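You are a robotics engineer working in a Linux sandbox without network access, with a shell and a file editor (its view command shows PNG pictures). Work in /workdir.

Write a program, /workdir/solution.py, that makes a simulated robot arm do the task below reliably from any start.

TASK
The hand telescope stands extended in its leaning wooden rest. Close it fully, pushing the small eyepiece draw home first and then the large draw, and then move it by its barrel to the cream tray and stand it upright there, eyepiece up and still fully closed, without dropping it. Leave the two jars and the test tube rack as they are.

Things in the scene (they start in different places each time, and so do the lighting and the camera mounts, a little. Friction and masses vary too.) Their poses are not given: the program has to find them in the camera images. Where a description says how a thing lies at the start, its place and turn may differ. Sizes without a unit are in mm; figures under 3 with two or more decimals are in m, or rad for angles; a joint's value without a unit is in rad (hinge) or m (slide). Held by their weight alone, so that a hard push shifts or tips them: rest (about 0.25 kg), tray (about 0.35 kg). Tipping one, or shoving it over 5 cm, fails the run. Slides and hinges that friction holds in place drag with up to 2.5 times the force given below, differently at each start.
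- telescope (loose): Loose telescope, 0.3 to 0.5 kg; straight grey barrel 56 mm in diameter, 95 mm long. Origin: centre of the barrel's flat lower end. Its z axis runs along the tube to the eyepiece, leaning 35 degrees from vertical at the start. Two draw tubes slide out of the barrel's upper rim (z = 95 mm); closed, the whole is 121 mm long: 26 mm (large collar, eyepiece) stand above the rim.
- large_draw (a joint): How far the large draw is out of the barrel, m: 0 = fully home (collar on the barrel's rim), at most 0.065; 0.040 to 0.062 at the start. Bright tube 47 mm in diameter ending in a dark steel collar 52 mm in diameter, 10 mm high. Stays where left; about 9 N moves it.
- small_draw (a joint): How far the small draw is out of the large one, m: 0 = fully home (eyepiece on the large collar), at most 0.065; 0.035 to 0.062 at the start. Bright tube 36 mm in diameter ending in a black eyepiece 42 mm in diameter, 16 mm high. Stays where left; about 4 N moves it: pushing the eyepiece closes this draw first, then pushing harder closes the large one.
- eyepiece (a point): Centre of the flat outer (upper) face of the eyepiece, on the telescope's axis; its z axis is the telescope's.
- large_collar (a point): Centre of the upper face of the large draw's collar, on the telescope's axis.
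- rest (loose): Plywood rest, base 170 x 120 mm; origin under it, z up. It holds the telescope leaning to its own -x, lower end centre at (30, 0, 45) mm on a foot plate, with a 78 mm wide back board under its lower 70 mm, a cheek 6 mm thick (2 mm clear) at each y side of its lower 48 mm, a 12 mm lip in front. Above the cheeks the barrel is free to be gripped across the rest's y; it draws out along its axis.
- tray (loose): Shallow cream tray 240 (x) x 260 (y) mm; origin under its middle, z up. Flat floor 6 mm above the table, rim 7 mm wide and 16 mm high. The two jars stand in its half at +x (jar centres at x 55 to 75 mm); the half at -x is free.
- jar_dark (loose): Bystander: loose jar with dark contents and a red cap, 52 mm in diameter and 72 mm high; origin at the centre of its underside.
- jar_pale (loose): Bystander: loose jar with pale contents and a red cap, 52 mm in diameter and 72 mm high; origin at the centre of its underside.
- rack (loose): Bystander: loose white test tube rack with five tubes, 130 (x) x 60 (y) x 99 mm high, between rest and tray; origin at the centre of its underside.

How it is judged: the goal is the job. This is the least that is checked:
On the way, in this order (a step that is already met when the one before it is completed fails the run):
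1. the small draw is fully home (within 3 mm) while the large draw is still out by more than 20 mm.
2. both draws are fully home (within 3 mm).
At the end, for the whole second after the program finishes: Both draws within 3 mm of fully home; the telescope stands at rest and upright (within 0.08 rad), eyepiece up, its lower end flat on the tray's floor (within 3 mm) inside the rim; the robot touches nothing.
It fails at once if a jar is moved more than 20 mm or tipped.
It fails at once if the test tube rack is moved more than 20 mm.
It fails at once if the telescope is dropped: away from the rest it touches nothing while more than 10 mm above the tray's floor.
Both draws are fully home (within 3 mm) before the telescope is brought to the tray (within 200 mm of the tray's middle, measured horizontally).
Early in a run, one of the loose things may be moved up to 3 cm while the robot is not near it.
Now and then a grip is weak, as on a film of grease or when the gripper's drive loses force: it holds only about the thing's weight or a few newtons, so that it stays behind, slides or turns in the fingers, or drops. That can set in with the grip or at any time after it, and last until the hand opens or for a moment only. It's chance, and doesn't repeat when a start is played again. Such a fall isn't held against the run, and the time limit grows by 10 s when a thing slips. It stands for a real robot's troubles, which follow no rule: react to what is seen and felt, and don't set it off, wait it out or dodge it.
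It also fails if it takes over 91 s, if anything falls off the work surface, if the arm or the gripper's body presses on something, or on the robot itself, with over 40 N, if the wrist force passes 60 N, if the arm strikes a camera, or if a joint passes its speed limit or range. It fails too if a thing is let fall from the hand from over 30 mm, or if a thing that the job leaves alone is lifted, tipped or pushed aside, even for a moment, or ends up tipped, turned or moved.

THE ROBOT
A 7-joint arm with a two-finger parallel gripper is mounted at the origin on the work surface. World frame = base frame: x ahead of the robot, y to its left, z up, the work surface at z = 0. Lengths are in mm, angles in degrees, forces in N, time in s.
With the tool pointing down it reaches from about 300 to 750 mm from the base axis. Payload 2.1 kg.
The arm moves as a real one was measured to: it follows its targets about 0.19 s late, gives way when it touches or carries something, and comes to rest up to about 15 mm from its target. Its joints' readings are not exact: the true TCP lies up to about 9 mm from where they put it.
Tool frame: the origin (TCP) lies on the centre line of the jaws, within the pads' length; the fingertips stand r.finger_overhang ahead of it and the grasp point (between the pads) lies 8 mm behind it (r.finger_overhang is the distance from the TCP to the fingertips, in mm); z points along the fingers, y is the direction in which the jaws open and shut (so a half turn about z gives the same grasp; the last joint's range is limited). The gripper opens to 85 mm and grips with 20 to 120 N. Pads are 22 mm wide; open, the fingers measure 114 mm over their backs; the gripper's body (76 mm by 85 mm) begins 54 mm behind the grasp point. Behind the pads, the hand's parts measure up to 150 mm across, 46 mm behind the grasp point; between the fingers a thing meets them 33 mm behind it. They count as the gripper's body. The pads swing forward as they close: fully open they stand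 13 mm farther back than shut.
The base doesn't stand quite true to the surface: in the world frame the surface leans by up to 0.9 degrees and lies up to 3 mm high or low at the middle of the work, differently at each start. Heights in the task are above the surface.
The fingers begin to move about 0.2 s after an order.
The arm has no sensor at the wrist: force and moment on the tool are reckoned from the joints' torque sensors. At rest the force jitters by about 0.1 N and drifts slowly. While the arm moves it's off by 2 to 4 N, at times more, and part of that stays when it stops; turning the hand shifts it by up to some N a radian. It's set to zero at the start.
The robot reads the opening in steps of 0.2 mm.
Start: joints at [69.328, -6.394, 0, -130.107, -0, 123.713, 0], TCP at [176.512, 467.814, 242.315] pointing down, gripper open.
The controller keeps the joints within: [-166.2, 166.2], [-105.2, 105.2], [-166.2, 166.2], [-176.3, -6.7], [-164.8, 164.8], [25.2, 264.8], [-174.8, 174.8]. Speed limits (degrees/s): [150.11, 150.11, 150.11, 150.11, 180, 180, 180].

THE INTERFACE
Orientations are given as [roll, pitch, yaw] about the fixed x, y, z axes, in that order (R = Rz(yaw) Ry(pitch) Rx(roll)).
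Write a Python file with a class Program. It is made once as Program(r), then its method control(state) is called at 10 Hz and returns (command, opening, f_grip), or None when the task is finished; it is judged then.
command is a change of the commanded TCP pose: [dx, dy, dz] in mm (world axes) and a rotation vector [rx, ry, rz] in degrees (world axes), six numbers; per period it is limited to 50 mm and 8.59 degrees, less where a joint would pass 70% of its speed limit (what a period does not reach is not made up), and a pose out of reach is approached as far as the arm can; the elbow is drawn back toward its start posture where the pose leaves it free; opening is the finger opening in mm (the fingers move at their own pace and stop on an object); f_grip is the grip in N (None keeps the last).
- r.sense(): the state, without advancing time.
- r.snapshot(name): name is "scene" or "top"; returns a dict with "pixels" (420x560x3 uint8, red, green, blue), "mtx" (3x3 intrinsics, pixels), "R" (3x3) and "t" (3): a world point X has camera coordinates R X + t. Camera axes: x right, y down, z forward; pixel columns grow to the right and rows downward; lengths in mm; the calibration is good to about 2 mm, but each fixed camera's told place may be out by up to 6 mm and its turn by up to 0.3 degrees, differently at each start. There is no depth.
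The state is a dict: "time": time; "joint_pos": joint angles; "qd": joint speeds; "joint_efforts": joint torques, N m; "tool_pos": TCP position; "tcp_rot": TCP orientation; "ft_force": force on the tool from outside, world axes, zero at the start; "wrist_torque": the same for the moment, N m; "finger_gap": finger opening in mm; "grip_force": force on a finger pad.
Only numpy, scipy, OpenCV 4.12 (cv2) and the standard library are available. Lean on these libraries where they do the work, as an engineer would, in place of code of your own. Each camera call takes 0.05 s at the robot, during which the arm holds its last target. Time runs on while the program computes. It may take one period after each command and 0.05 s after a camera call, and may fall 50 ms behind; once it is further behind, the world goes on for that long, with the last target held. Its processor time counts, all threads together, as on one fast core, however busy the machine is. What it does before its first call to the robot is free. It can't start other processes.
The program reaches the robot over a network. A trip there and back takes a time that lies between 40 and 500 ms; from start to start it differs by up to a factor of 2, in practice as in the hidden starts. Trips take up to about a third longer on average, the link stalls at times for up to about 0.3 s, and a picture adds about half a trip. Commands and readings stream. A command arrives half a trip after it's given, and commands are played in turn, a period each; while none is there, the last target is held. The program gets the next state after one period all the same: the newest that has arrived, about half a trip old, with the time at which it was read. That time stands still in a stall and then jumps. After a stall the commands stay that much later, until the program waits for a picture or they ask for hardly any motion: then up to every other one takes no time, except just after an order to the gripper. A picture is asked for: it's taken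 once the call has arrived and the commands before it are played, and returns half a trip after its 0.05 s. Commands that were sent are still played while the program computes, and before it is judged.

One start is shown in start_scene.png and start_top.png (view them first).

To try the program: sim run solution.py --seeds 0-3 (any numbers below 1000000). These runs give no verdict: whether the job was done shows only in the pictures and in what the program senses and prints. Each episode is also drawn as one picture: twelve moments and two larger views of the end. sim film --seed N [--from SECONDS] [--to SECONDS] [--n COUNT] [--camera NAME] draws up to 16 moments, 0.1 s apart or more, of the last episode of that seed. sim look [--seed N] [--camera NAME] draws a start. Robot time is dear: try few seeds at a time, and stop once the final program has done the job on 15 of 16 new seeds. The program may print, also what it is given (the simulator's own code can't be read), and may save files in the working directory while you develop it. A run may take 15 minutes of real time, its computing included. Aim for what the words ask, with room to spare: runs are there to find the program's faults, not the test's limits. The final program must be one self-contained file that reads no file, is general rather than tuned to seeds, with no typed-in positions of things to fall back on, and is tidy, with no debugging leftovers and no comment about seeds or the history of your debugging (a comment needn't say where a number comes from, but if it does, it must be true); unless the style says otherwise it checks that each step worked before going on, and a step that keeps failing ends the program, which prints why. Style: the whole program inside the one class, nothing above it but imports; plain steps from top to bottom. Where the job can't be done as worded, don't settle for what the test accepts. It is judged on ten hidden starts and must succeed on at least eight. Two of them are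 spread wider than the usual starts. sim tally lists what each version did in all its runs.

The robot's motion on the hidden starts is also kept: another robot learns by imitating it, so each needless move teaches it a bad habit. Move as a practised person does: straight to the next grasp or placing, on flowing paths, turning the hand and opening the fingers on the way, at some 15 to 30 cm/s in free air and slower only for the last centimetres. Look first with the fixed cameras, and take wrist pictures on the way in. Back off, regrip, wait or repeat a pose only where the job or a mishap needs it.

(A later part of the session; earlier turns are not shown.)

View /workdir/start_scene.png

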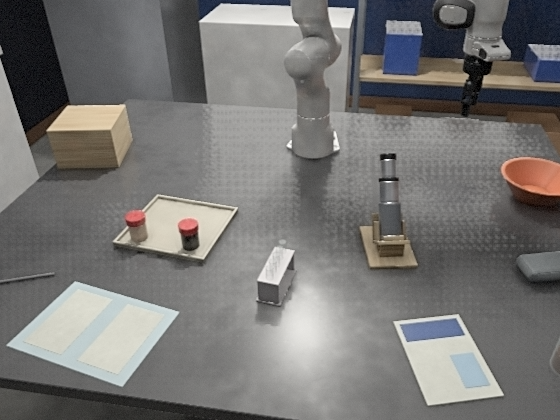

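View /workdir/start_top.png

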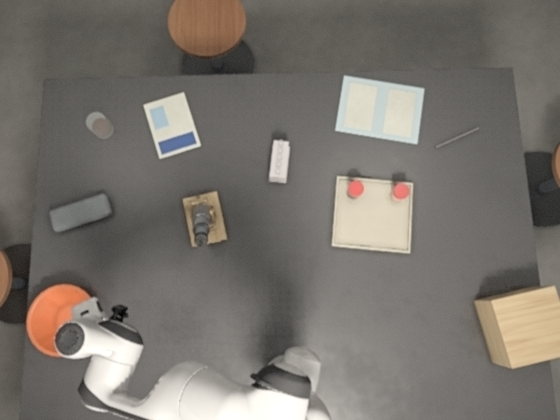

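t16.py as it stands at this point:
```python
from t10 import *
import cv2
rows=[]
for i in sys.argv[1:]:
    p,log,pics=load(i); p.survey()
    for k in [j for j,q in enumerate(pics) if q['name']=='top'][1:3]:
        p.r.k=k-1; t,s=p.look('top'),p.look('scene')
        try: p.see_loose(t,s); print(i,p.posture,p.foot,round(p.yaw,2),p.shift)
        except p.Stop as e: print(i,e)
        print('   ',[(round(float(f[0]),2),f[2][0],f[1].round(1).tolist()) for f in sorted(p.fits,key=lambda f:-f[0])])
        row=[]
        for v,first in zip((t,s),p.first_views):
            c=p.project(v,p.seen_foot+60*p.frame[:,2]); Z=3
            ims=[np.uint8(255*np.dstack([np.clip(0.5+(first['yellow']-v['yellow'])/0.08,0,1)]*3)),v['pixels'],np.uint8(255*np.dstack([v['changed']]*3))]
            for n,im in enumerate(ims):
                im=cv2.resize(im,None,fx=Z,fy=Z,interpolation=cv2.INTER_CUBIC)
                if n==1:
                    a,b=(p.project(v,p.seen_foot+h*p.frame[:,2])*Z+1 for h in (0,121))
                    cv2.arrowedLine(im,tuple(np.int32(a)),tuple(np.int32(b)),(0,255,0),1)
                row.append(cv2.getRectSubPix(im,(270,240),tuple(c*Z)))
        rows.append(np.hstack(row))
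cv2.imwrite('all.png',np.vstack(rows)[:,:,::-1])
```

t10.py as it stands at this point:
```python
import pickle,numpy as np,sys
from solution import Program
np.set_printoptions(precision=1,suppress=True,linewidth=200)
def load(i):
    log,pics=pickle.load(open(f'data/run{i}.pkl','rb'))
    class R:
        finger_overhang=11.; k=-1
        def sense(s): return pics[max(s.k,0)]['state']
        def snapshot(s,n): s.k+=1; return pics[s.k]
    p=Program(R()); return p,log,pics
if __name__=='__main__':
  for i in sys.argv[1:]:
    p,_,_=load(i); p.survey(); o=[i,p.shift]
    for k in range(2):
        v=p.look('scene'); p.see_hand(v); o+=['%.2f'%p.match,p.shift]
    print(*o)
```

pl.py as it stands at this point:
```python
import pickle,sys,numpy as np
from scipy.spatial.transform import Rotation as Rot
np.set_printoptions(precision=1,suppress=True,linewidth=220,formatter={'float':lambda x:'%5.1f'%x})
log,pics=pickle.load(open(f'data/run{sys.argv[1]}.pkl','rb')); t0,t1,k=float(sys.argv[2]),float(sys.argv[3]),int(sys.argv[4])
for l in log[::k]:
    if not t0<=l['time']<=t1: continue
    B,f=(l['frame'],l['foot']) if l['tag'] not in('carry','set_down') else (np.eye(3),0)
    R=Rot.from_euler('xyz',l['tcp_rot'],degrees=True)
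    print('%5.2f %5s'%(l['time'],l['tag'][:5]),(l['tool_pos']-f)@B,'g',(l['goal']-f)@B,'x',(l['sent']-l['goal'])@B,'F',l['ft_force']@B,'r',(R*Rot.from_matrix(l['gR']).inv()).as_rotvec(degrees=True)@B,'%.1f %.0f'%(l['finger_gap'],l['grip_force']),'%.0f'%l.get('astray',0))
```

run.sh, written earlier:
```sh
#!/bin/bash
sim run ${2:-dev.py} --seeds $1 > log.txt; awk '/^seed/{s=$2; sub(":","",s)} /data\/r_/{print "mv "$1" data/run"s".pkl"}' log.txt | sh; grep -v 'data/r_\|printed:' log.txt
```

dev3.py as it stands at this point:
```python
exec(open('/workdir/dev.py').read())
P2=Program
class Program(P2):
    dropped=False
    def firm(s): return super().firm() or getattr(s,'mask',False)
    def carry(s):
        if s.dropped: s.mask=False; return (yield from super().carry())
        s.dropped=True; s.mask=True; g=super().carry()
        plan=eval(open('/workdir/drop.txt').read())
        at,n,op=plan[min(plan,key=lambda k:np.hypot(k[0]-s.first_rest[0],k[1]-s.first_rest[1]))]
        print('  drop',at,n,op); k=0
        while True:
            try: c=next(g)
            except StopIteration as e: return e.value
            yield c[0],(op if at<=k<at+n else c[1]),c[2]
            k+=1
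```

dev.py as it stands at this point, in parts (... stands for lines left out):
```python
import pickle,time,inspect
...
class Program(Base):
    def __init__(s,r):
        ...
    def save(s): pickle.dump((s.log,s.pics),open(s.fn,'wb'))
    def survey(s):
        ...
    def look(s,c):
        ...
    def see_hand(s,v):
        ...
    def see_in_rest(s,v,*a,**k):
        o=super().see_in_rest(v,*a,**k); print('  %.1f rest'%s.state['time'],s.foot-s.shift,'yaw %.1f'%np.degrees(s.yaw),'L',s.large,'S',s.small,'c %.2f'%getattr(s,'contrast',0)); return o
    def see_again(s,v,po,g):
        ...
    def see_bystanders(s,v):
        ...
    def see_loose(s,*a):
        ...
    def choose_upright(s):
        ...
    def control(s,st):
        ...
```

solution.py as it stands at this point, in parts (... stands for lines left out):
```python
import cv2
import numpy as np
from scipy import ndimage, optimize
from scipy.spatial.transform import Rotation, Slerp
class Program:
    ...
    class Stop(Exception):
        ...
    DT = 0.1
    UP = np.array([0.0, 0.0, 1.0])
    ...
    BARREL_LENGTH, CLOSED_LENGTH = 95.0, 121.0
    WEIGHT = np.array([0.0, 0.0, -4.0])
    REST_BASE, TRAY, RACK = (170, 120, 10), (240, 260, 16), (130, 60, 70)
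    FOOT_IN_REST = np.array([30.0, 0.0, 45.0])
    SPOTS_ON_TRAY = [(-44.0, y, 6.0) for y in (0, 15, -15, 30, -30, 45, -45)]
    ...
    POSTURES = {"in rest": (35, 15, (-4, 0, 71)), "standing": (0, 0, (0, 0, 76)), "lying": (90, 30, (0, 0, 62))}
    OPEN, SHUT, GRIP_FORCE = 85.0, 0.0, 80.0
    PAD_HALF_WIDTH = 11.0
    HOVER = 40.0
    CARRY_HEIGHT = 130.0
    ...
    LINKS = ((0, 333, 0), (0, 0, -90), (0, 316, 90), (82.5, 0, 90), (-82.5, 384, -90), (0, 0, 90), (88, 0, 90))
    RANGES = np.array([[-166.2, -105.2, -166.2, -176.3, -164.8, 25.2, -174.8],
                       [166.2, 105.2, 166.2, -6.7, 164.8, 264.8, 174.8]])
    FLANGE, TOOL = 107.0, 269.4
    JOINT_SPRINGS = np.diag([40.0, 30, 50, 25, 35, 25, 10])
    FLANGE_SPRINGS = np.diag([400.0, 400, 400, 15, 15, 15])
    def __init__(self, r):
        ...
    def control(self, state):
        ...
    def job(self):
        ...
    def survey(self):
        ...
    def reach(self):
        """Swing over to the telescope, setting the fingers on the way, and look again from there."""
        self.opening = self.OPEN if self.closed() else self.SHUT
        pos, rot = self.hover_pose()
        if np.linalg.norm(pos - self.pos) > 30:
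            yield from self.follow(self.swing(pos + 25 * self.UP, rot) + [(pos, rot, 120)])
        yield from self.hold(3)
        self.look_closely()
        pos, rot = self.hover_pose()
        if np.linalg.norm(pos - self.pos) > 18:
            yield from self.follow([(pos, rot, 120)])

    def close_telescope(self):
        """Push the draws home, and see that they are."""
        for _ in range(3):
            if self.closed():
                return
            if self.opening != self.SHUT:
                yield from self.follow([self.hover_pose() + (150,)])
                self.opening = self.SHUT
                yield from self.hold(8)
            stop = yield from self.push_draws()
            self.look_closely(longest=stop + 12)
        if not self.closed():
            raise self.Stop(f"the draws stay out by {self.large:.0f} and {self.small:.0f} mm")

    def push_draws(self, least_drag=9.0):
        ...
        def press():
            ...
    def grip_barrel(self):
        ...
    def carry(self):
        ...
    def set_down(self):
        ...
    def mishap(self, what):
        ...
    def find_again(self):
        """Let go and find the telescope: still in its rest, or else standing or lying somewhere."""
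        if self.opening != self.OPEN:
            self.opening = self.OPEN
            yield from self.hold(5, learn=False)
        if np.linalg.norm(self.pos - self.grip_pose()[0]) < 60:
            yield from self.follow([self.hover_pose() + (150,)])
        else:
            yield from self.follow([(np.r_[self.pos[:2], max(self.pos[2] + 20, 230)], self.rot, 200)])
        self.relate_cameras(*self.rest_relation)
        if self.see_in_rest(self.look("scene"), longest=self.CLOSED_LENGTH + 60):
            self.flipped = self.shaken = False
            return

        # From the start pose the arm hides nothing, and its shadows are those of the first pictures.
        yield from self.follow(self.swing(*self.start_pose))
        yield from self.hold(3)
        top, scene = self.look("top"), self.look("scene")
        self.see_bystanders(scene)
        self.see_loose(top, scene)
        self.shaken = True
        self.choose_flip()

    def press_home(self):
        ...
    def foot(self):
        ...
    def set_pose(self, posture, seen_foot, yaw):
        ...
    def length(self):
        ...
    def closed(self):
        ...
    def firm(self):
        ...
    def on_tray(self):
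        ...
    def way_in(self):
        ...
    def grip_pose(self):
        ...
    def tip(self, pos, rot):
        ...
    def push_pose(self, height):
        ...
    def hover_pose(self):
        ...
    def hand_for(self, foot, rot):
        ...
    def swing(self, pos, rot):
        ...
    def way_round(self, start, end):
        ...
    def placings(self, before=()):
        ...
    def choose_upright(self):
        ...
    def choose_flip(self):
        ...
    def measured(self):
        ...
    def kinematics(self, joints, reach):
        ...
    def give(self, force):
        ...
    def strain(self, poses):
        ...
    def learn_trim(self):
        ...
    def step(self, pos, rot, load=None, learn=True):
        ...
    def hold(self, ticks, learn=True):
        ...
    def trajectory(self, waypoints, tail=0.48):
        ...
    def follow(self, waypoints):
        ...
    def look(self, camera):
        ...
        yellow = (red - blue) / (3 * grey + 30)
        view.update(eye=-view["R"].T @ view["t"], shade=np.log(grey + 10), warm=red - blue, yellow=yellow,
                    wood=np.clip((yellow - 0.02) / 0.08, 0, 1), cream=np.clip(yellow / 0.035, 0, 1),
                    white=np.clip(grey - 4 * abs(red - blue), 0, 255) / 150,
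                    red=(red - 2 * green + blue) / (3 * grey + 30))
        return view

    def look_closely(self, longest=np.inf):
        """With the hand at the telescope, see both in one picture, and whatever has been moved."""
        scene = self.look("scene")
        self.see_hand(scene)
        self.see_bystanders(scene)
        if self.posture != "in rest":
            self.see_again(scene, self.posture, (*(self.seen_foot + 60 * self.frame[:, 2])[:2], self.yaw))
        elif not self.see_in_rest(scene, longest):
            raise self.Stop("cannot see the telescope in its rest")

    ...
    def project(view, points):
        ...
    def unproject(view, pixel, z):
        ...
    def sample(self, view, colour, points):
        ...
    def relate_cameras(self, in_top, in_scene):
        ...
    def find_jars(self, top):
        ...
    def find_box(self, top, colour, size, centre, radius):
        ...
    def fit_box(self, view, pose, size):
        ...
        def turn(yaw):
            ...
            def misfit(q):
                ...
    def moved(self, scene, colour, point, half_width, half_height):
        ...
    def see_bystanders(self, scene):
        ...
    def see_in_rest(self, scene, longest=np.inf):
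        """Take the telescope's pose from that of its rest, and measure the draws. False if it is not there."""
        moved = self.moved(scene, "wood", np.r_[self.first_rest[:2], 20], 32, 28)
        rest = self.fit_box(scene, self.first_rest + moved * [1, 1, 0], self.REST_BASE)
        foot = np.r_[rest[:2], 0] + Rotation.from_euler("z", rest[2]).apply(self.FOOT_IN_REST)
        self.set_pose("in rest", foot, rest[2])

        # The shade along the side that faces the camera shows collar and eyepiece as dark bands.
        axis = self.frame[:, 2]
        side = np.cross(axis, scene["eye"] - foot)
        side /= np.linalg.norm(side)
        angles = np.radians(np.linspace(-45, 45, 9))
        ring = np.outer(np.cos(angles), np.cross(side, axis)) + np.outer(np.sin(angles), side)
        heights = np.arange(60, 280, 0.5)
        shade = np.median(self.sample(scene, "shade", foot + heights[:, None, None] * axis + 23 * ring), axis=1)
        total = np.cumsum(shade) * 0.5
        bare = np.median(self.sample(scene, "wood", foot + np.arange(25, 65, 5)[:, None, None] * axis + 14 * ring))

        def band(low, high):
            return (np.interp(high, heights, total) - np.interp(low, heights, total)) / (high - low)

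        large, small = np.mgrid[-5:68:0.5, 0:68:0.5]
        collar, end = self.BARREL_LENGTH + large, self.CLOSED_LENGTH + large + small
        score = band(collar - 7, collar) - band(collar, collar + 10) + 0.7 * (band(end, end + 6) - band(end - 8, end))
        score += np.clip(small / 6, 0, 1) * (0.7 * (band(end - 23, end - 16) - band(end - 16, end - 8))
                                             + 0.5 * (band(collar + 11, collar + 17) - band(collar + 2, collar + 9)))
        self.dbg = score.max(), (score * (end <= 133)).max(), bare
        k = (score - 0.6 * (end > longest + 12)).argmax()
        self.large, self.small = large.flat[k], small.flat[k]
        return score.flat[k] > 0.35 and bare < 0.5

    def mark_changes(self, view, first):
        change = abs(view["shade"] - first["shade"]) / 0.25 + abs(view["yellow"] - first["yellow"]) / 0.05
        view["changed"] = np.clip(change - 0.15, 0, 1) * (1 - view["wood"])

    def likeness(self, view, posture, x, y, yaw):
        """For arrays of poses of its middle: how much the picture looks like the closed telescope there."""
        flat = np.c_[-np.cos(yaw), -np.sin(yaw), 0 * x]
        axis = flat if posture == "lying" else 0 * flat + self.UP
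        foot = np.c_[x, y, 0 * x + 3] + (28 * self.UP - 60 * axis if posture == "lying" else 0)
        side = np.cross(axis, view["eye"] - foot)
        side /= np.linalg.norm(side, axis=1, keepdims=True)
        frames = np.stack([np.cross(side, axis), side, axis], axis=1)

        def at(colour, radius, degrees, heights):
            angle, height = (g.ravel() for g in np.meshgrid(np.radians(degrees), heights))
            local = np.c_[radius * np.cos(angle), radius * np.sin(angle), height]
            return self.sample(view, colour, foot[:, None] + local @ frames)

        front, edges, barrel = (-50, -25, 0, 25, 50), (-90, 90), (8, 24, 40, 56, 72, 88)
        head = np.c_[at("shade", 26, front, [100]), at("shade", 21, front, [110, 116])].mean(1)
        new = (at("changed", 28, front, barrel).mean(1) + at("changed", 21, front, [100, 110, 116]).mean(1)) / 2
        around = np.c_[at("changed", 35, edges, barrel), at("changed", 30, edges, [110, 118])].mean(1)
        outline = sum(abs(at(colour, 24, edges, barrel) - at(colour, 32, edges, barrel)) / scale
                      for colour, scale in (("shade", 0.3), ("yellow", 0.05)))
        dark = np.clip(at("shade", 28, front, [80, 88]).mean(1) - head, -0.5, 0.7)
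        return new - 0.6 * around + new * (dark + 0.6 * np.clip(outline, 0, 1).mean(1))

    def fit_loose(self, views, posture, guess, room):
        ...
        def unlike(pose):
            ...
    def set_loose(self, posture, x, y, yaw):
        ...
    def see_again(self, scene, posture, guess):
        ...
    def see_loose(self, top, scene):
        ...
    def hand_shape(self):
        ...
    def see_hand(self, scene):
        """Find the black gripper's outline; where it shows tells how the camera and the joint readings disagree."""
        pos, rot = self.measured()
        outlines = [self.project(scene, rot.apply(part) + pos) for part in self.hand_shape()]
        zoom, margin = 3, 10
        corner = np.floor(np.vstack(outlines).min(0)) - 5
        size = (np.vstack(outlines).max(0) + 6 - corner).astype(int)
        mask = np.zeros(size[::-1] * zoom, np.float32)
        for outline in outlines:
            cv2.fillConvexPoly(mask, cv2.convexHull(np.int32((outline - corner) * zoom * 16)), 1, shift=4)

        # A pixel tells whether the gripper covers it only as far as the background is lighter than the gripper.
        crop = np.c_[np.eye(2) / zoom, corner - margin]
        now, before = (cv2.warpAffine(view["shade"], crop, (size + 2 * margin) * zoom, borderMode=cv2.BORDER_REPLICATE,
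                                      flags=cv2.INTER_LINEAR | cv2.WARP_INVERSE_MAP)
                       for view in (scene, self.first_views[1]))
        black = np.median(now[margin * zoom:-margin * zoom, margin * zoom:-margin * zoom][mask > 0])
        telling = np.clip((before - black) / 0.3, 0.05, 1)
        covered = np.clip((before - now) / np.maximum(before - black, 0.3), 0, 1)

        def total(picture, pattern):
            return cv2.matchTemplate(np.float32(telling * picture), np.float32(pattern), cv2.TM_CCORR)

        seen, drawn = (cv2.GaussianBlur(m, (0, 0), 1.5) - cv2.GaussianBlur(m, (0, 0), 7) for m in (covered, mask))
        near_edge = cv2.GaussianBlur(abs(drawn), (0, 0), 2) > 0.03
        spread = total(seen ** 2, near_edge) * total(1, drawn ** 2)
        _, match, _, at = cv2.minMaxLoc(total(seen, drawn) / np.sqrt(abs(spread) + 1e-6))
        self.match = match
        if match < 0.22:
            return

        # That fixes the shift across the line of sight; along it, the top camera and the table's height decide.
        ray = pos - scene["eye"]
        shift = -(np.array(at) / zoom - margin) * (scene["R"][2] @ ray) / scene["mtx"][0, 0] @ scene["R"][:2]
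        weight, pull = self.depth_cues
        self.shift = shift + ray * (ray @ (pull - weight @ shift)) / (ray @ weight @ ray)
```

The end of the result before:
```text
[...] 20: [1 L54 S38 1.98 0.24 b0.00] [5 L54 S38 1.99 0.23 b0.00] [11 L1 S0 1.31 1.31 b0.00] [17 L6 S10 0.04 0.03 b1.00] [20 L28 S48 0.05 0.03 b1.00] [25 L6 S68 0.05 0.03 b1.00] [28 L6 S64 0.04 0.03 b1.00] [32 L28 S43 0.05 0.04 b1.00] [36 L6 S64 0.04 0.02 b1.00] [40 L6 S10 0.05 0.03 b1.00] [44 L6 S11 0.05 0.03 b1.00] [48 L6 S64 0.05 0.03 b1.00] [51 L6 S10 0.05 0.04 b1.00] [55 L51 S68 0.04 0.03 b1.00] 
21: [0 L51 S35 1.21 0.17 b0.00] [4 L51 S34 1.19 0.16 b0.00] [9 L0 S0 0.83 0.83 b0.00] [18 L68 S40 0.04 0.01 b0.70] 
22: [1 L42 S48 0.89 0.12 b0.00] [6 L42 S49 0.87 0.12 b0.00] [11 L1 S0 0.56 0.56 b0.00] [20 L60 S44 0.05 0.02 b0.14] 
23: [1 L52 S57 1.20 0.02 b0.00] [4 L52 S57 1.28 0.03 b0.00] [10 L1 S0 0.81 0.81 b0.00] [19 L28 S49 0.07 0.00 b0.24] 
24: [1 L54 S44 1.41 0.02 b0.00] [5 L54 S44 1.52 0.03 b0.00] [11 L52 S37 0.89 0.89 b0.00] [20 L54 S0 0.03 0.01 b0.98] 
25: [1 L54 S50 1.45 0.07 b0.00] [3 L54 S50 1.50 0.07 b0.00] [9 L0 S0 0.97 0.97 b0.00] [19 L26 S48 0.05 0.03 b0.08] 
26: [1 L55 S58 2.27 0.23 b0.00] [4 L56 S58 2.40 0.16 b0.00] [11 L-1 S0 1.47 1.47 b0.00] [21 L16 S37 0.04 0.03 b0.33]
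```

```bash
cd /workdir && python3 - <<'E'
s=open('solution.py').read()
def rep(a,b):
    global s
    assert s.count(a)==1,a
    s=s.replace(a,b)
rep('''        self.dbg = score.max(), (score * (end <= 133)).max(), bare
        k = (score - 0.6 * (end > longest + 12)).argmax()''','''        k = (score - 0.4 * (end > longest + 12)).argmax()''')
rep('''        bare = np.median(self.sample(scene, "wood", foot + np.arange(25, 65, 5)[:, None, None] * axis + 14 * ring))
''','')
rep('''        return score.flat[k] > 0.35 and bare < 0.5
''','''        back_board = self.sample(scene, "wood", foot + np.arange(25, 65, 5)[:, None, None] * axis + 14 * ring)
        return score.flat[k] > 0.3 and np.median(back_board) < 0.3
''')
rep('''        """Take the telescope's pose from that of its rest, and measure the draws. False if it is not there."""''',
'''        """Take the telescope's pose from that of its rest, and measure the draws. False if it is not there.

        A length well above longest is believed only on clear evidence, as the hand and its shadow are dark too.
        """''')
rep('''        yield from self.hold(3)
        self.look_closely()''','''        yield from self.hold(3)
        self.look_closely(longest=self.length())''')
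rep('self.look_closely(longest=stop + 12)','self.look_closely(longest=stop)')
rep('def look_closely(self, longest=np.inf):','def look_closely(self, longest):')
rep('longest=self.CLOSED_LENGTH + 60','longest=self.CLOSED_LENGTH')
rep('''        change = abs(view["shade"] - first["shade"]) / 0.25 + abs(view["yellow"] - first["yellow"]) / 0.05
        view["changed"] = np.clip(change - 0.15, 0, 1) * (1 - view["wood"])
''','''        """Add maps of how a picture differs from the first. The barrel is bluer than table or tray; shadows are not."""
        darker, bluer = first["shade"] - view["shade"], first["yellow"] - view["yellow"]
        not_wood = 1 - np.maximum(view["wood"], first["wood"])
        view.update(changed=np.clip(abs(darker) / 0.25 + abs(bluer) / 0.05 - 0.15, 0, 1) * not_wood,
                    darker=np.clip(darker / 0.4, -1, 1), bluer=np.clip(bluer / 0.012, -1, 1) * not_wood)
''')
rep('''        return new - 0.6 * around + new * (dark + 0.6 * np.clip(outline, 0, 1).mean(1))''',
'''        dark += 0.4 * at("darker", 21, front, [100, 110, 116]).mean(1)
        blue = at("bluer", 28, front, barrel).mean(1) - 0.5 * at("bluer", 37, edges, barrel).clip(0).mean(1)
        return new - 0.6 * around + new * (dark + 0.6 * blue + 0.6 * np.clip(outline, 0, 1).mean(1))''')
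open('solution.py','w').write(s)
E
python3 t16.py 12 13 14 17 18 20
cat > t18.py <<'E'
from t10 import *
# final check pictures: true place and an empty place
for i in sys.argv[1:]:
    p,log,pics=load(i); p.survey(); p.see_bystanders(p.first_views[1])
    k=[j for j,q in enumerate(pics) if q['name']=='scene']
    p.r.k=k[-1]-1; s=p.look('scene'); p.see_again(s,'standing',(*p.spot[:2],0)); a=p.liked; f=p.seen_foot
    p.r.k=k[2]-1; s=p.look('scene'); p.see_again(s,'standing',(*p.spot[:2],0))
    print(i,'%.2f'%a,f-p.spot,'empty %.2f'%p.liked)
E
python3 t18.py 7 8 9 10 11 12 13 21 22 23 24 25 26
```

```text
12 lying [ 513.1 -101.5   29.1] -1.31 [-9.6  2.9 -1.9]
    [(2.04, 'l', [499.8, -46.4, -1.3]), (1.98, 'l', [500.0, -50.0, -1.2]), (0.79, 's', [538.1, -76.8, 0.0]), (0.78, 's', [476.6, 12.1, 0.0]), (0.68, 'l', [574.8, -60.5, -0.8]), (0.64, 's', [617.0, -110.6, 0.0])]
13 standing [466.2 199.2   6. ] 0.42 [15.7  0.1  3. ]
    [(1.92, 's', [468.5, 199.3, 0.0]), (1.17, 'l', [442.2, 198.6, 0.1]), (0.93, 'l', [515.5, 163.0, -0.5]), (0.84, 's', [463.6, 175.0, 0.0]), (0.53, 'l', [596.0, -175.1, 0.5]), (0.45, 's', [547.2, -211.7, 0.0])]
14 cannot find the fallen telescope within reach
    [(0.63, 'l', [443.0, -310.5, 0.2]), (0.54, 's', [481.2, -361.4, 0.0]), (0.52, 'l', [436.9, -433.6, -0.2]), (0.47, 'l', [368.2, -322.4, -3.0]), (0.47, 's', [391.1, -336.3, 0.0]), (0.28, 's', [346.7, -346.7, 0.0])]
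14 cannot find the fallen telescope within reach
    [(0.62, 'l', [417.5, -317.5, 0.1]), (0.55, 'l', [374.4, -321.5, -3.0]), (0.52, 's', [442.5, -307.0, 0.0]), (0.52, 'l', [441.4, -435.5, -0.2]), (0.47, 's', [435.5, -383.9, 0.0]), (0.28, 's', [345.6, -347.1, 0.0])]
17 lying [498.8  85.6  28.4] 0.66 [-14.    2.1  -2.6]
    [(1.68, 'l', [458.9, 50.4, 0.8]), (1.66, 'l', [470.5, 64.3, -2.7]), (1.6, 'l', [446.1, 53.9, 0.6]), (0.97, 's', [485.5, 74.5, 0.0]), (0.97, 's', [485.1, 74.0, 0.0]), (0.89, 's', [449.9, 54.3, 0.0])]
17 lying [486.4 101.6  28.5] 0.61 [-13.8   3.5  -2.5]
    [(1.55, 'l', [433.7, 68.9, 0.7]), (1.5, 'l', [435.0, 64.8, 0.8]), (1.15, 'l', [460.3, 85.2, -2.6]), (0.88, 's', [476.5, 97.1, 0.0]), (0.88, 's', [476.4, 96.8, 0.0]), (0.82, 's', [432.1, 65.0, 0.0])]
18 lying [536.7  34.5  28.6] -0.11 [-11.7  -4.4  -2.4]
    [(1.6, 'l', [475.2, 39.4, -0.1]), (1.6, 'l', [475.1, 38.9, -0.1]), (0.99, 's', [517.3, 35.3, 0.0]), (0.98, 's', [435.6, 42.7, 0.0]), (0.47, 'l', [482.3, -241.4, -3.0]), (0.31, 's', [540.3, -205.9, 0.0])]
20 standing [499.6   7.9   4.6] 0.02 [ 8.3 -2.1  1.6]
    [(1.44, 's', [491.2, 9.3, 0.0]), (1.31, 's', [516.6, 15.8, 0.0]), (1.21, 'l', [560.5, 41.4, 0.4]), (1.21, 'l', [560.9, 41.5, 0.4]), (0.94, 'l', [548.5, -17.4, -1.1]), (0.77, 's', [581.7, -65.7, 0.0])]
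20 standing [498.5   7.9   4.3] 0.02 [ 6.5 -2.3  1.3]
    [(1.46, 's', [492.7, 9.8, 0.0]), (1.21, 's', [516.9, 20.0, 0.0]), (1.21, 'l', [557.5, 42.8, 0.4]), (1.2, 'l', [558.9, 43.4, 0.4]), (0.94, 'l', [548.1, -17.0, -1.1]), (0.77, 's', [581.9, -65.8, 0.0])]
7 2.25 [-34.9  11.2  -3.4] empty 0.01
8 2.07 [-5.9 19.7 -0.9] empty 0.00
9 2.17 [-34.4  -1.4  -4.5] empty 0.03
10 1.67 [-15.6  22.9  -2.8] empty 0.16
11 2.72 [-12.3  16.1  -1. ] empty 0.01
12 2.13 [18.1  9.7 -1.7] empty 0.66
13 0.32 [ 106.8 -384.8   38.4] empty 0.07
21 2.60 [-27.6  10.3  -3.3] empty 0.01
22 2.39 [-18.7   4.7  -2.7] empty 0.01
23 2.51 [-24.8  15.4  -2.7] empty 0.00
24 2.47 [-18.2   3.9  -2.2] empty 0.00
25 2.32 [-12.6   8.8  -1.9] empty 0.01
26 2.28 [-1.9 17.9 -0.2] empty 0.00
```

```bash
cd /workdir && python3 t10.py $(seq 0 26) 2>&1 | tail -30
```

```text
0 [19.3  0.4  4.4] 0.54 [27.  -6.9 -0.1] 0.38 [25.4 -5.9  1.4]
1 [-4.8  5.  -1. ] 0.59 [-6.  -7.2  5.4] 0.63 [-6.8 -7.5  4.6]
2 [ 5.4 -1.9  1. ] 0.57 [ 5.8 -5.9  1.3] 0.44 [ 4.  -7.7  2.7]
3 [-4.1 -3.3 -0.8] 0.53 [-5.5 -3.6  0.2] 0.50 [-7.4 -4.   1.8]
4 [ 8.6 -0.8  1.9] 0.61 [12.7 -2.3 -0.8] 0.59 [11.2 -3.1  0.5]
5 [-1.8  2.8 -0.4] 0.58 [ 2.5  1.5 -4.6] 0.37 [ 1.5 -0.6 -2.4]
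6 [-0.2 -0.8 -0.1] 0.70 [ 5.1 -0.1 -4.2] 0.47 [-5.6 -1.5  3.4]
7 [ 6.6 -0.7  1.4] 0.34 [ 8.8 -5.   1.3] 0.30 [ 9.1 -6.4  1.2]
8 [-3.6 -0.1 -0.7] 0.62 [-6.2 -3.4  1.4] 0.46 [-8.1 -3.5  2.6]
9 [8.1 0.1 1.7] 0.59 [ 6.7 -5.5  5.3] 0.60 [ 6.2 -7.3  4.9]
10 [ 2.6 -2.1  0.5] 0.58 [ 2.2 -7.8  1.3] 0.54 [ 0.7 -8.7  2.2]
11 [-4.5  2.6 -0.8] 0.48 [ 1.9  1.6 -7. ] 0.39 [ 1.   2.1 -5. ]
12 [2.9 2.1 0.7] 0.58 [ 0.2 -7.2  5.8] 0.64 [-2.9 -8.2  7. ]
13 [7.7 0.6 1.6] 0.53 [10.6 -5.6  0.9] 0.54 [ 5.9 -5.3  4.2]
14 [1.3 0.9 0.3] 0.51 [-2.5 -8.5  7.9] 0.47 [ 0.3 -7.   3.5]
15 [-1.2  1.1 -0.2] 0.42 [-0.1 -4.5 -1.5] 0.58 [-3.  -5.7  1. ]
16 [-1.7 -7.7 -0.4] 0.59 [ -4.6 -11.    3. ] 0.68 [ -5.7 -13.1   3.8]
17 [-3.1  4.2 -0.5] 0.49 [-2.4 -0.9 -1.2] 0.54 [-5.5 -2.1  1.4]
18 [-1.1 -1.7 -0.3] 0.65 [ -1.7 -12.2   2.7] 0.51 [ -4.9 -11.4   4.5]
19 [9.5 6.8 2. ] 0.45 [11.8 -1.1  2.8] 0.34 [12.6 -2.   2.4]
20 [ 2.9 -2.4  0.6] 0.56 [ 4.7 -2.6 -0.7] 0.63 [ 1.4 -2.2  1.8]
21 [9.6 3.6 2.2] 0.56 [12.1 -3.7  0.5] 0.41 [11.5 -3.3  1.2]
22 [ 4.6 -2.7  0.9] 0.32 [ 6.5 -6.9  0.7] 0.36 [ 2.6 -8.7  3.8]
23 [ 6.9 -4.9  1.3] 0.36 [10.4 -6.3 -1.2] 0.48 [ 5.6 -7.5  2.6]
24 [-2.7  3.9 -0.5] 0.56 [-1.7 -5.2  0.7] 0.62 [-1.3 -6.1  0.6]
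25 [-4.5  0.  -0.9] 0.51 [-1.8 -2.2 -3.9] 0.51 [-4.5 -2.6 -1. ]
26 [-7.9 -1.6 -1.7] 0.60 [-7.6 -8.4 -2.5] 0.58 [-7.6 -8.5 -2. ]
```

```bash
cd /workdir && sed -i 's/if match < 0.22:/if match < 0.27:/' solution.py && sed -i 's/except StopIteration as e: return e.value/except StopIteration as e: s.mask=False; return e.value/' dev3.py && sed -i "s/,'c %.2f'%getattr(s,'contrast',0)/,o/" dev.py
cat > t19.py <<'E'
from t10 import *
import cv2
# synthetic 30 mm moves of the whole table plane in the second scene picture
worst=0
for i in sys.argv[1:]:
    p,log,pics=load(i); p.survey(); p.r.k=1; s=p.look('scene'); p.see_bystanders(s); p.see_in_rest(s); f0=p.seen_foot; t0=p.tray; o0=p.obstacles; L=p.large,p.small
    orig=pics[2]['pixels']; e=[]
    for a in np.arange(8)*np.pi/4:
        d=30*np.array([np.cos(a),np.sin(a),0]); P=np.array([[400,-300,20],[400,300,20],[700,300,20],[700,-300,20.]])
        H=cv2.getPerspectiveTransform(np.float32(p.project(s,P)),np.float32(p.project(s,P+d)))
        pics[2]['pixels']=cv2.warpPerspective(orig,H,(560,420),borderMode=cv2.BORDER_REPLICATE)
        p.r.k=1; v=p.look('scene'); p.see_bystanders(v); ok=p.see_in_rest(v,121+sum(L))
        e.append([np.linalg.norm(p.seen_foot-f0-d),np.linalg.norm(p.tray-t0-d),np.linalg.norm(p.obstacles-o0-d[:2],axis=1).max(),abs(p.large-L[0])+abs(p.small-L[1]),1-ok])
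    print(i,np.max(e,0))
E
python3 t19.py 7 8 9 10 21 22 23 24 25 26; ./run.sh 15-20 dev3.py
```

```text
7 [1.2 2.5 4.8 5.5 0. ]
8 [1.3 2.2 2.8 4.  0. ]
9 [0.9 3.2 3.9 4.5 0. ]
10 [0.9 3.8 3.2 4.5 0. ]
21 [1.2 2.4 3.8 5.  0. ]
22 [0.9 1.9 3.8 4.  0. ]
23 [1.3 1.7 3.6 4.5 0. ]
24 [0.7 2.8 2.9 4.  0. ]
25 [1.2 2.8 3.9 4.5 0. ]
26 [0.9 2.9 2.9 4.5 0. ]
seed 15: ran (28.86 s, 0.62 s of it while the program computed)
  peaks (forces smoothed over 0.04 s; joint_speed as a share of its limit): {'wrist_N': 21.42, 'joint_speed': 0.4}
      0.7 rest [652.6 182.9  45. ] yaw -17.9 L 50.0 S 60.5 True
      3.8 hand 0.41 [-1.2  1.1 -0.2] -> [-0.  -5.3 -1.5]
      3.8 rest [652.6 183.2  45. ] yaw -17.9 L 50.0 S 60.5 True
      10.3 hand 0.58 [-0.  -5.3 -1.5] -> [-3.  -5.7  1. ]
      10.3 rest [652.7 183.   45. ] yaw -17.7 L 0.5 S 0.0 True
      drop 0 9 62
      turn 0 flip False
    14.5 s: the telescope slipped out of the fingers
      16.2 rest [653.1 183.2  45. ] yaw -17.9 L 0.0 S 0.0 True
      18.2 hand 0.58 [-1.2  1.1 -0.2] -> [-2.3 -6.5  0.4]
      18.2 rest [653.2 183.1  45. ] yaw -17.9 L 0.0 S 0.0 True
      turn 0 flip False
      again standing 2.45 in tray [-69.4  18.3   3. ]
    The telescope stands closed on the tray.
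     reach@0.0 push_draws@3.4 grip_barrel@9.8 carry@12.8 find_again@14.5 reach@15.7 grip_barrel@17.8 carry@20.7 set_down@23.9 @26.8
    carry grip min 0 gap 38.9..62.1 astray 14
seed 16: ran (47.13 s, 1.26 s of it while the program computed)
  peaks (forces smoothed over 0.04 s; joint_speed as a share of its limit): {'wrist_N': 35.95, 'joint_speed': 0.68}
      0.6 rest [ 605.9 -210.    45. ] yaw -1.6 L 51.5 S 45.5 True
      5.2 hand 0.57 [-1.7 -7.7 -0.4] -> [ -4.6 -11.    3. ]
      5.2 rest [ 606.2 -210.2   45. ] yaw -1.7 L 51.5 S 45.5 True
      11.5 hand 0.68 [ -4.6 -11.    3. ] -> [ -5.  -13.    3.2]
      11.5 rest [ 607.3 -210.1   45. ] yaw -1.8 L 0.0 S 0.0 True
      drop 9 4 62
      turn 0 flip False
    15.8 s: the telescope slipped out of the fingers
      17.5 rest [ 612.8 -210.5   45. ] yaw -1.9 L 32.5 S 36.5 False
      loose [('1.84', array([ 236.8, -317.2,    2.4]), 'lying'), ('0.76', array([ 263.5, -349.6,    0. ]), 'standing'), ('0.41', array([ 587.6, -111.2,    0.4]), 'lying'), ('0.56', array([ 558.5, -133.5,    0. ]), 'standing'), ('0.53', array([ 534.6, -247.3,    0.2]), 'lying'), ('0.68', array([ 432.8, -251.6,    0. ]), 'standing')] lying [ 188.7 -283.3   29.2] yaw 140 [-11.2  -5.5  -1.8]
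      26.7 hand 0.45 [-11.2  -5.5  -1.8] -> [-10.3 -12.2  -1.3]
      again lying 2.33 in tray [-368.2 -531.4   31. ]
      turn 120 flip True
      again standing 2.18 in tray [-55.8  15.9   3. ]
      39.4 hand 0.54 [  9.7 -16.4   1.5] -> [-7.5 -9.3 -5.4]
      again standing 2.35 in tray [-48.7  15.9   3. ]
    The telescope stands closed on the tray.
     reach@0.0 push_draws@4.8 grip_barrel@10.9 carry@13.8 find_again@15.8 reach@20.4 grip_barrel@26.3 carry@29.1 set_down@33.9 press_home@36.4 push_draws@38.9 press_home@44.2 @45.0
    carry grip min 0 gap 40.2..62.1 astray 13
seed 17: ran (47.06 s, 1.22 s of it while the program computed)
  peaks (forces smoothed over 0.04 s; joint_speed as a share of its limit): {'wrist_N': 35.1, 'joint_speed': 0.68}
      0.8 rest [568.9 190.3  45. ] yaw 8.5 L 53.0 S 46.5 True
      3.8 hand 0.50 [-3.1  4.2 -0.5] -> [-2.4 -0.9 -1.2]
      3.8 rest [569.  190.3  45. ] yaw 8.5 L 53.0 S 46.5 True
      10.1 hand 0.53 [-2.4 -0.9 -1.2] -> [-5.5 -2.1  1.4]
      10.1 rest [570.4 190.3  45. ] yaw 8.2 L 0.0 S 0.0 True
      drop 12 4 62
      turn 0 flip False
    15.0 s: the telescope slipped out of the fingers
      16.8 rest [522.3 185.4  45. ] yaw 7.7 L 4.0 S 8.0 False
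      loose [('1.66', array([460.7,  50.5,   0.8]), 'lying'), ('0.98', array([487.4,  74.2,   0. ]), 'standing'), ('1.66', array([473.4,  64.9,  -2.7]), 'lying'), ('0.96', array([467. ,  62.6,   0. ]), 'standing'), ('1.57', array([447.5,  53.7,   0.6]), 'lying'), ('0.90', array([450. ,  54.2,   0. ]), 'standing')] lying [500.4  84.7  28.7] yaw 38 [-12.2   0.7  -2.3]
      25.2 hand 0.46 [-12.2   0.7  -2.3] -> [-11.1  -3.2  -3.2]
      again lying 2.00 in tray [  3.5 208.8  31. ]
      turn -150 flip False
      again standing 1.84 in tray [-39.   19.4   3. ]
      39.5 hand 0.48 [-6.  -3.8 -0.5] -> [-10.3  -8.7  -2.4]
      again standing 1.85 in tray [-46.3  24.5   3. ]
    The telescope stands closed on the tray.
     reach@0.0 push_draws@3.3 grip_barrel@9.6 carry@12.5 find_again@15.0 reach@20.1 grip_barrel@24.7 carry@27.8 set_down@32.2 press_home@35.7 push_draws@39.0 press_home@44.3 @45.1
    carry grip min 0 gap 36.2..62.1 astray 14
seed 18: ran (48.0 s, 1.41 s of it while the program computed)
  peaks (forces smoothed over 0.04 s; joint_speed as a share of its limit): {'wrist_N': 32.43, 'joint_speed': 0.7}
      0.7 rest [ 664.9 -210.1   45. ] yaw -19.5 L 59.0 S 34.0 True
      5.5 hand 0.65 [-1.1 -1.7 -0.3] -> [ -1.7 -12.2   2.7]
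      5.5 rest [ 663.6 -211.7   45. ] yaw -20.1 L 58.5 S 34.5 True
      11.5 hand 0.51 [ -1.7 -12.2   2.7] -> [ -4.9 -11.4   4.5]
      11.5 rest [ 665.4 -211.5   45. ] yaw -19.8 L 0.0 S 0.0 True
      drop 18 4 62
      turn 0 flip False
    16.7 s: the telescope slipped out of the fingers
      18.6 rest [ 668.7 -209.2   45. ] yaw -19.1 L 9.0 S 0.0 False
      loose [('1.27', array([503.3,  42.2,   3.1]), 'lying'), ('0.97', array([512.4,  38.9,   0. ]), 'standing'), ('1.52', array([475.1,  42.1,  -0.1]), 'lying'), ('0.95', array([434.9,  45.3,   0. ]), 'standing'), ('0.47', array([ 483.1, -241.6,   -3. ]), 'lying'), ('0.33', array([ 540.2, -205.8,    0. ]), 'standing')] lying [536.4  40.1  29.1] yaw -4 [-9.3 -4.2 -1.9]
      25.9 hand 0.65 [-9.3 -4.2 -1.9] -> [-11.6  -8.9  -0.1]
      again lying 1.63 in tray [ -28.7 -292.9   31. ]
      turn -90 flip True
      again standing 2.29 in tray [-55.   20.3   3. ]
      40.3 hand 0.52 [ -1.3 -20.    0.2] -> [-6.4 -3.7 -4.2]
      again standing 2.31 in tray [-55.   20.2   3. ]
    The telescope stands closed on the tray.
     reach@0.0 push_draws@4.9 grip_barrel@11.0 carry@13.8 find_again@16.7 reach@20.8 grip_barrel@25.4 carry@28.3 set_down@33.0 press_home@37.2 push_draws@39.9 press_home@45.2 @46.0
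    carry grip min 0 gap 45.1..62.1 astray 37
seed 19: ran (31.17 s, 0.28 s of it while the program computed)
  peaks (forces smoothed over 0.04 s; joint_speed as a share of its limit): {'wrist_N': 19.94, 'joint_speed': 0.47}
      0.8 rest [ 599.7 -345.8   45. ] yaw -47.8 L 59.5 S 47.5 True
      5.5 hand 0.43 [9.5 6.8 2. ] -> [11.8 -1.1  2.8]
      5.5 rest [ 599.8 -345.7   45. ] yaw -47.6 L 58.5 S 48.5 True
      11.9 hand 0.35 [11.8 -1.1  2.8] -> [13.5 -2.7  1.8]
      11.9 rest [ 600.6 -346.8   45. ] yaw -47.7 L 2.0 S 0.0 True
      drop 5 4 62
      turn 0 flip False
    16.0 s: the telescope slipped out of the fingers
      17.8 rest [ 607.4 -339.8   45. ] yaw -48.0 L 1.5 S 0.0 True
      19.7 hand 0.38 [9.5 6.8 2. ] -> [12.7 -3.2  2.3]
      19.7 rest [ 607.  -339.9   45. ] yaw -48.3 L 1.5 S 0.0 True
      turn 0 flip False
      again standing 2.56 in tray [-63.8  18.6   3. ]
    The telescope stands closed on the tray.
     reach@0.0 push_draws@5.0 grip_barrel@11.4 carry@14.3 find_again@16.0 reach@17.2 grip_barrel@19.2 carry@22.4 set_down@26.3 @29.1
    carry grip min 0 gap 43.9..62.1 astray 14
seed 20: ran (42.93 s, 1.04 s of it while the program computed)
  peaks (forces smoothed over 0.04 s; joint_speed as a share of its limit): {'wrist_N': 34.71, 'joint_speed': 0.4}
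      0.7 rest [ 558.9 -167.    45. ] yaw -11.0 L 54.0 S 38.5 True
      4.9 hand 0.56 [ 2.9 -2.4  0.6] -> [ 4.7 -2.6 -0.7]
      4.9 rest [ 558.8 -167.    45. ] yaw -10.8 L 54.0 S 38.5 True
      10.7 hand 0.63 [ 4.7 -2.6 -0.7] -> [ 1.4 -2.2  1.8]
      10.7 rest [ 559.7 -167.2   45. ] yaw -10.9 L 0.5 S 0.0 True
      drop 16 2 56
      turn 0 flip False
    15.6 s: the telescope slipped out of the fingers
      17.3 rest [ 561.9 -166.    45. ] yaw -9.9 L 5.5 S 6.5 False
      loose [('1.19', array([556.6,  43.4,   0.4]), 'lying'), ('1.64', array([490.9,  10.7,   0. ]), 'standing'), ('1.21', array([531.3,  26.5,   0.4]), 'lying'), ('1.36', array([516.5,  16.5,   0. ]), 'standing'), ('0.91', array([547.4, -15.1,  -1.1]), 'lying'), ('0.78', array([582.3, -65.4,   0. ]), 'standing')] standing [485.1   9.2   1.6] yaw 1 [-7.  -2.1 -1.4]
      24.5 hand 0.54 [-7.  -2.1 -1.4] -> [-3.7 -5.1 -3.8]
      again standing 2.42 in tray [ -37.  -184.8    3. ]
      turn 0 flip False
      again standing 2.27 in tray [-54.8   4.3   3. ]
      35.3 hand 0.47 [ 4.7 -2.7  1.3] -> [-3.3 -2.4 -4.9]
      again standing 2.27 in tray [-55.8   4.5   3. ]
    The telescope stands closed on the tray.
     reach@0.0 push_draws@4.4 grip_barrel@10.3 carry@13.1 find_again@15.6 reach@19.5 grip_barrel@24.1 carry@27.1 set_down@30.0 press_home@33.1 push_draws@34.9 press_home@40.2 @41.0
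    carry grip min 0 gap 40.4..56.1 astray 9
seed 15 drawn, picture: /workdir/pics/film_76_15.png
seed 16 drawn, picture: /workdir/pics/film_76_16.png
seed 17 drawn, picture: /workdir/pics/film_76_17.png
seed 18 drawn, picture: /workdir/pics/film_76_18.png
seed 19 drawn, picture: /workdir/pics/film_76_19.png
seed 20 drawn, picture: /workdir/pics/film_76_20.png
6 run
```

```bash
cd /workdir && cat > t20.py <<'E'
import pickle,sys,numpy as np
for i in sys.argv[1:]:
    log,pics=pickle.load(open(f'data/run{i}.pkl','rb'))
    L=[]
    for l in log:
        if l['tag']=='push_draws': L.append(l)
        elif L: break
    ax=L[0]['frame'][:,2]; h=np.array([(l['tool_pos']-l['foot'])@ax for l in L]); F=np.array([l['ft_force']@ax for l in L]); F-=np.median(F[2:7])
    k=h.argmin(); h=h-h[k]
    print(i,' '.join('%5.1f'%np.interp(-x,-np.minimum.accumulate(h[:k+1]),F[:k+1]) for x in (100,90,80,70,60,50,40,30,20,10,5)),'max %.0f'%F.max())
E
python3 t20.py $(seq 7 26)
```

View /workdir/pics/film_76_18.png

```text
7  -0.9   3.9   3.8   4.3   4.4   9.7   8.5   9.2   9.4   8.6   9.4 max 16
8   1.4   9.8   9.5  10.5  10.7  10.2  12.9  11.6  12.2  12.1  13.3 max 17
9   5.9   5.8   6.7   6.3   9.8  10.7  11.5  11.0  10.3  11.8  10.4 max 21
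10   8.1   8.7   9.0   8.4   8.1   7.8  13.0  12.0  12.7  12.5  12.0 max 21
11   6.1   8.1   8.0   7.9   8.2  10.3  11.4  11.4  11.1  11.2  11.3 max 19
12   9.3   8.9   9.0   8.6   9.4   9.6  10.5  10.7  10.3  10.1   9.7 max 18
13   8.5   8.5   7.9   7.8  11.4  12.1  11.8  11.7  12.1  11.3  11.1 max 22
14   1.7   3.8   4.8   3.9   3.9  12.1  12.0  12.5  12.2  12.4  11.1 max 17
15   4.4   4.1   4.8   3.7   4.5  10.3  11.4  11.4  11.1  11.1  12.1 max 28
16  -0.0   5.1   3.9   4.0   4.4  10.4  11.6  11.9  11.3  11.2  11.2 max 22
17   9.3   9.9  10.1  10.1   9.6  10.9  10.3  10.5  11.4  11.7  11.6 max 22
18   1.1   6.7   6.0   6.5   6.9  10.2  10.4   9.6   9.2  10.4  10.3 max 20
19   6.3   6.3   6.1   6.1   6.0  12.1  12.6  12.6  11.5  13.1  12.8 max 24
20  -0.2   7.5   7.8   8.2   8.0  11.2  11.4  11.4  12.2  11.1  11.1 max 23
21   0.3  -0.7   5.9   5.9   5.4   8.8  10.6  11.1  10.7   9.8   9.8 max 20
22  -0.3   4.9   4.9   5.9   5.6   6.0  10.7  11.7  11.5  11.6  10.5 max 20
23   9.8   9.7  10.1  10.6   9.3  10.8  10.7  10.7  10.7  11.7  11.6 max 23
24   7.4   7.3   8.9   7.7   7.2   9.6   9.4   9.8   9.2   8.3   8.9 max 22
25   6.7   5.6   5.8   6.9   5.8  11.9  11.8  11.7  12.2  12.3  12.4 max 20
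26   4.8   5.1   4.8   5.0   7.5  11.2  11.4  11.2   9.8  11.4  11.2 max 19
```

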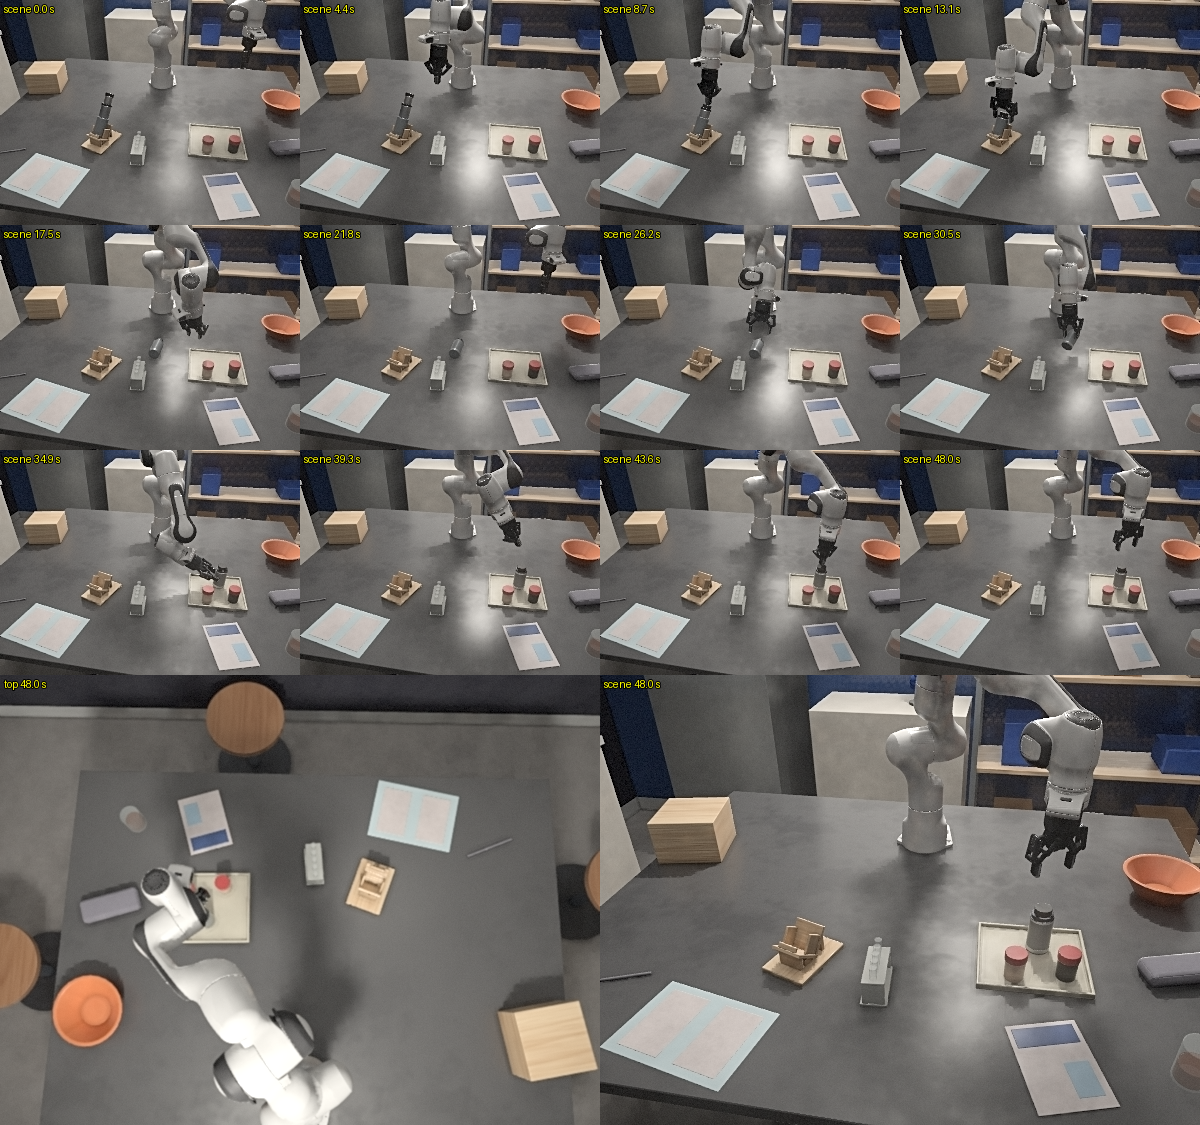

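```bash
cd /workdir && python3 pl.py 23 3.5 9 2 | cut -c1-130; sim film --seed 23 --from 4.8 --to 8.0 --n 4 --camera scene;  sim film --seed 17 --from 5.2 --to 8.2 --n 16 --camera scene; python3 -c "
import cv2,glob
for f in sorted(glob.glob('pics/part_[78]*')): print(f,cv2.imread(f).shape)"
```

```text
 3.75 push_ [ -1.5   0.2 292.2] g [  1.8   0.8 267.6] x [  2.0  -1.2   2.8] F [ -1.0  -3.5   2.6] r [ -0.3   0.6  -0.1] 0.0 0 2
 3.96 push_ [ -1.2   0.3 291.7] g [  2.4   0.1 253.6] x [  2.4  -1.0   2.5] F [ -0.6  -3.3   2.6] r [ -0.3   0.5  -0.2] 0.0 0 0
 4.15 push_ [  0.0  -1.0 283.8] g [  2.4   0.0 244.6] x [  2.1  -0.3   2.6] F [ -0.4  -2.8   2.8] r [ -0.1   0.2  -0.5] 0.0 0 2
 4.33 push_ [  0.6  -2.2 269.9] g [  2.4   0.0 244.6] x [ -0.7  -2.0  -2.7] F [ -0.8  -3.3   1.8] r [ -0.3   0.1  -0.8] 0.0 0 2
 4.54 push_ [ -0.4  -2.9 254.1] g [  2.4  -0.0 241.1] x [ -3.7  -3.0  -5.4] F [ -0.6  -2.4   0.7] r [ -0.5   0.1  -0.8] 0.0 0 2
 4.75 push_ [ -1.6  -2.9 247.0] g [  2.4  -0.0 234.1] x [ -3.7  -3.0  -5.3] F [ -0.7  -3.8   6.1] r [ -0.5   0.2  -0.7] -0.0 2 2
 4.92 push_ [ -1.7  -2.7 246.9] g [  2.4   0.0 227.1] x [ -3.7  -3.0  -5.3] F [ -0.5  -4.4   7.5] r [ -0.6   0.1  -0.7] -0.0 2 2
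 5.15 push_ [ -1.3  -2.4 246.3] g [  2.3  -0.1 216.1] x [ -4.6  -3.2  -6.0] F [  0.9  -3.9  11.1] r [ -0.5   0.0  -0.7] -0.0 4 2
 5.33 push_ [  0.8  -1.5 244.1] g [  1.3  -0.6 205.1] x [ -7.5  -4.1  -8.6] F [  1.1  -2.8  11.6] r [ -0.2  -0.3  -0.8] -0.0 5 2
 5.55 push_ [  1.5  -1.5 237.5] g [  0.3  -0.9 194.1] x [ -9.7  -4.9 -10.6] F [  1.5  -2.8  12.5] r [ -0.0  -0.4  -0.9] -0.0 5 2
 5.76 push_ [  0.6  -2.2 225.6] g [  0.3  -0.7 185.6] x [-11.5  -5.4 -12.0] F [  2.4  -2.2  12.4] r [ -0.0  -0.4  -0.9] -0.0 5 2
 5.92 push_ [ -1.2  -3.1 214.3] g [  1.2  -0.2 185.6] x [-17.5  -7.3 -17.0] F [  2.6  -3.0  12.8] r [ -0.2  -0.3  -0.9] -0.0 5 2
 6.15 push_ [ -3.3  -4.0 199.6] g [  2.6   0.5 182.1] x [-20.4  -8.2 -19.3] F [  3.1  -4.5  12.3] r [ -0.4  -0.2  -0.8] -0.0 5 2
 6.35 push_ [ -4.6  -4.5 190.3] g [  3.9   1.1 175.1] x [-20.4  -8.2 -19.1] F [  5.4  -3.5  12.3] r [ -0.6  -0.0  -0.7] -0.0 5 2
 6.55 push_ [ -4.5  -4.7 185.9] g [  4.4   1.4 168.1] x [-20.3  -8.1 -19.1] F [  5.4  -4.4  13.1] r [ -0.8   0.1  -0.7] -0.0 6 2
 6.75 push_ [ -4.2  -4.6 182.3] g [  4.5   1.5 157.1] x [-20.3  -8.1 -19.0] F [  4.2  -4.4  13.8] r [ -0.8   0.2  -0.7] -0.0 6 2
 6.96 push_ [ -3.8  -4.7 175.6] g [  4.3   1.6 146.1] x [-20.3  -8.1 -19.0] F [  4.9  -4.7  13.4] r [ -0.9   0.3  -0.7] -0.0 6 2
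 7.06 push_ [ -3.6  -4.7 171.9] g [  4.1   1.6 135.1] x [-17.6  -7.2 -16.6] F [  4.8  -4.2  12.9] r [ -0.9   0.3  -0.7] -0.0 6 2
 7.36 push_ [ -2.9  -4.7 157.7] g [  3.8   1.6 133.9] x [-19.4  -7.7 -18.0] F [  5.8  -4.2  13.7] r [ -0.9   0.2  -0.7] -0.0 6 2
 7.54 push_ [ -2.5  -4.7 152.0] g [  3.4   1.7 131.5] x [-25.0  -9.3 -22.6] F [  5.2  -4.9  13.3] r [ -1.0   0.3  -0.6] -0.0 6 2
 7.75 push_ [ -2.1  -4.3 146.2] g [  3.1   1.5 130.3] x [-26.9  -9.9 -24.1] F [  5.3  -4.3  14.7] r [ -0.9   0.2  -0.6] -0.0 6 2
 7.93 push_ [ -1.8  -4.0 140.2] g [  2.8   1.3 130.3] x [-28.1 -10.3 -25.0] F [  5.3  -4.3  14.2] r [ -0.9   0.2  -0.7] -0.0 6 2
 8.16 push_ [ -1.8  -4.1 135.0] g [  2.6   1.2 129.1] x [-28.1 -10.3 -25.0] F [  7.2  -5.6  25.8] r [ -0.9   0.1  -0.7] -0.0 12 2
 8.36 push_ [ -1.6  -3.9 135.1] g [  2.5   1.1 129.1] x [-28.1 -10.3 -25.0] F [  5.8  -4.7  22.2] r [ -0.9   0.1  -0.7] -0.0 10 2
 8.55 push_ [ -1.6  -3.9 135.1] g [  2.4   1.1 136.1] x [-11.4  -5.1 -11.1] F [  6.1  -4.6  22.6] r [ -0.9   0.1  -0.7] -0.0 10 2
 8.73 push_ [ -1.7  -3.9 135.0] g [  2.4   1.0 143.1] x [  2.1  -0.3   2.6] F [  6.3  -4.5  23.1] r [ -0.9   0.1  -0.7] -0.0 10 2
 8.95 push_ [ -1.7  -3.9 135.0] g [  2.4   1.0 143.1] x [  2.1  -0.3   2.6] F [  6.3  -4.7  23.3] r [ -0.9   0.1  -0.7] -0.0 10 2
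picture: /workdir/pics/part_7_23.png
picture: /workdir/pics/part_8_17.png
pics/part_7_23.png (900, 1200, 3)
pics/part_8_17.png (900, 1200, 3)
```

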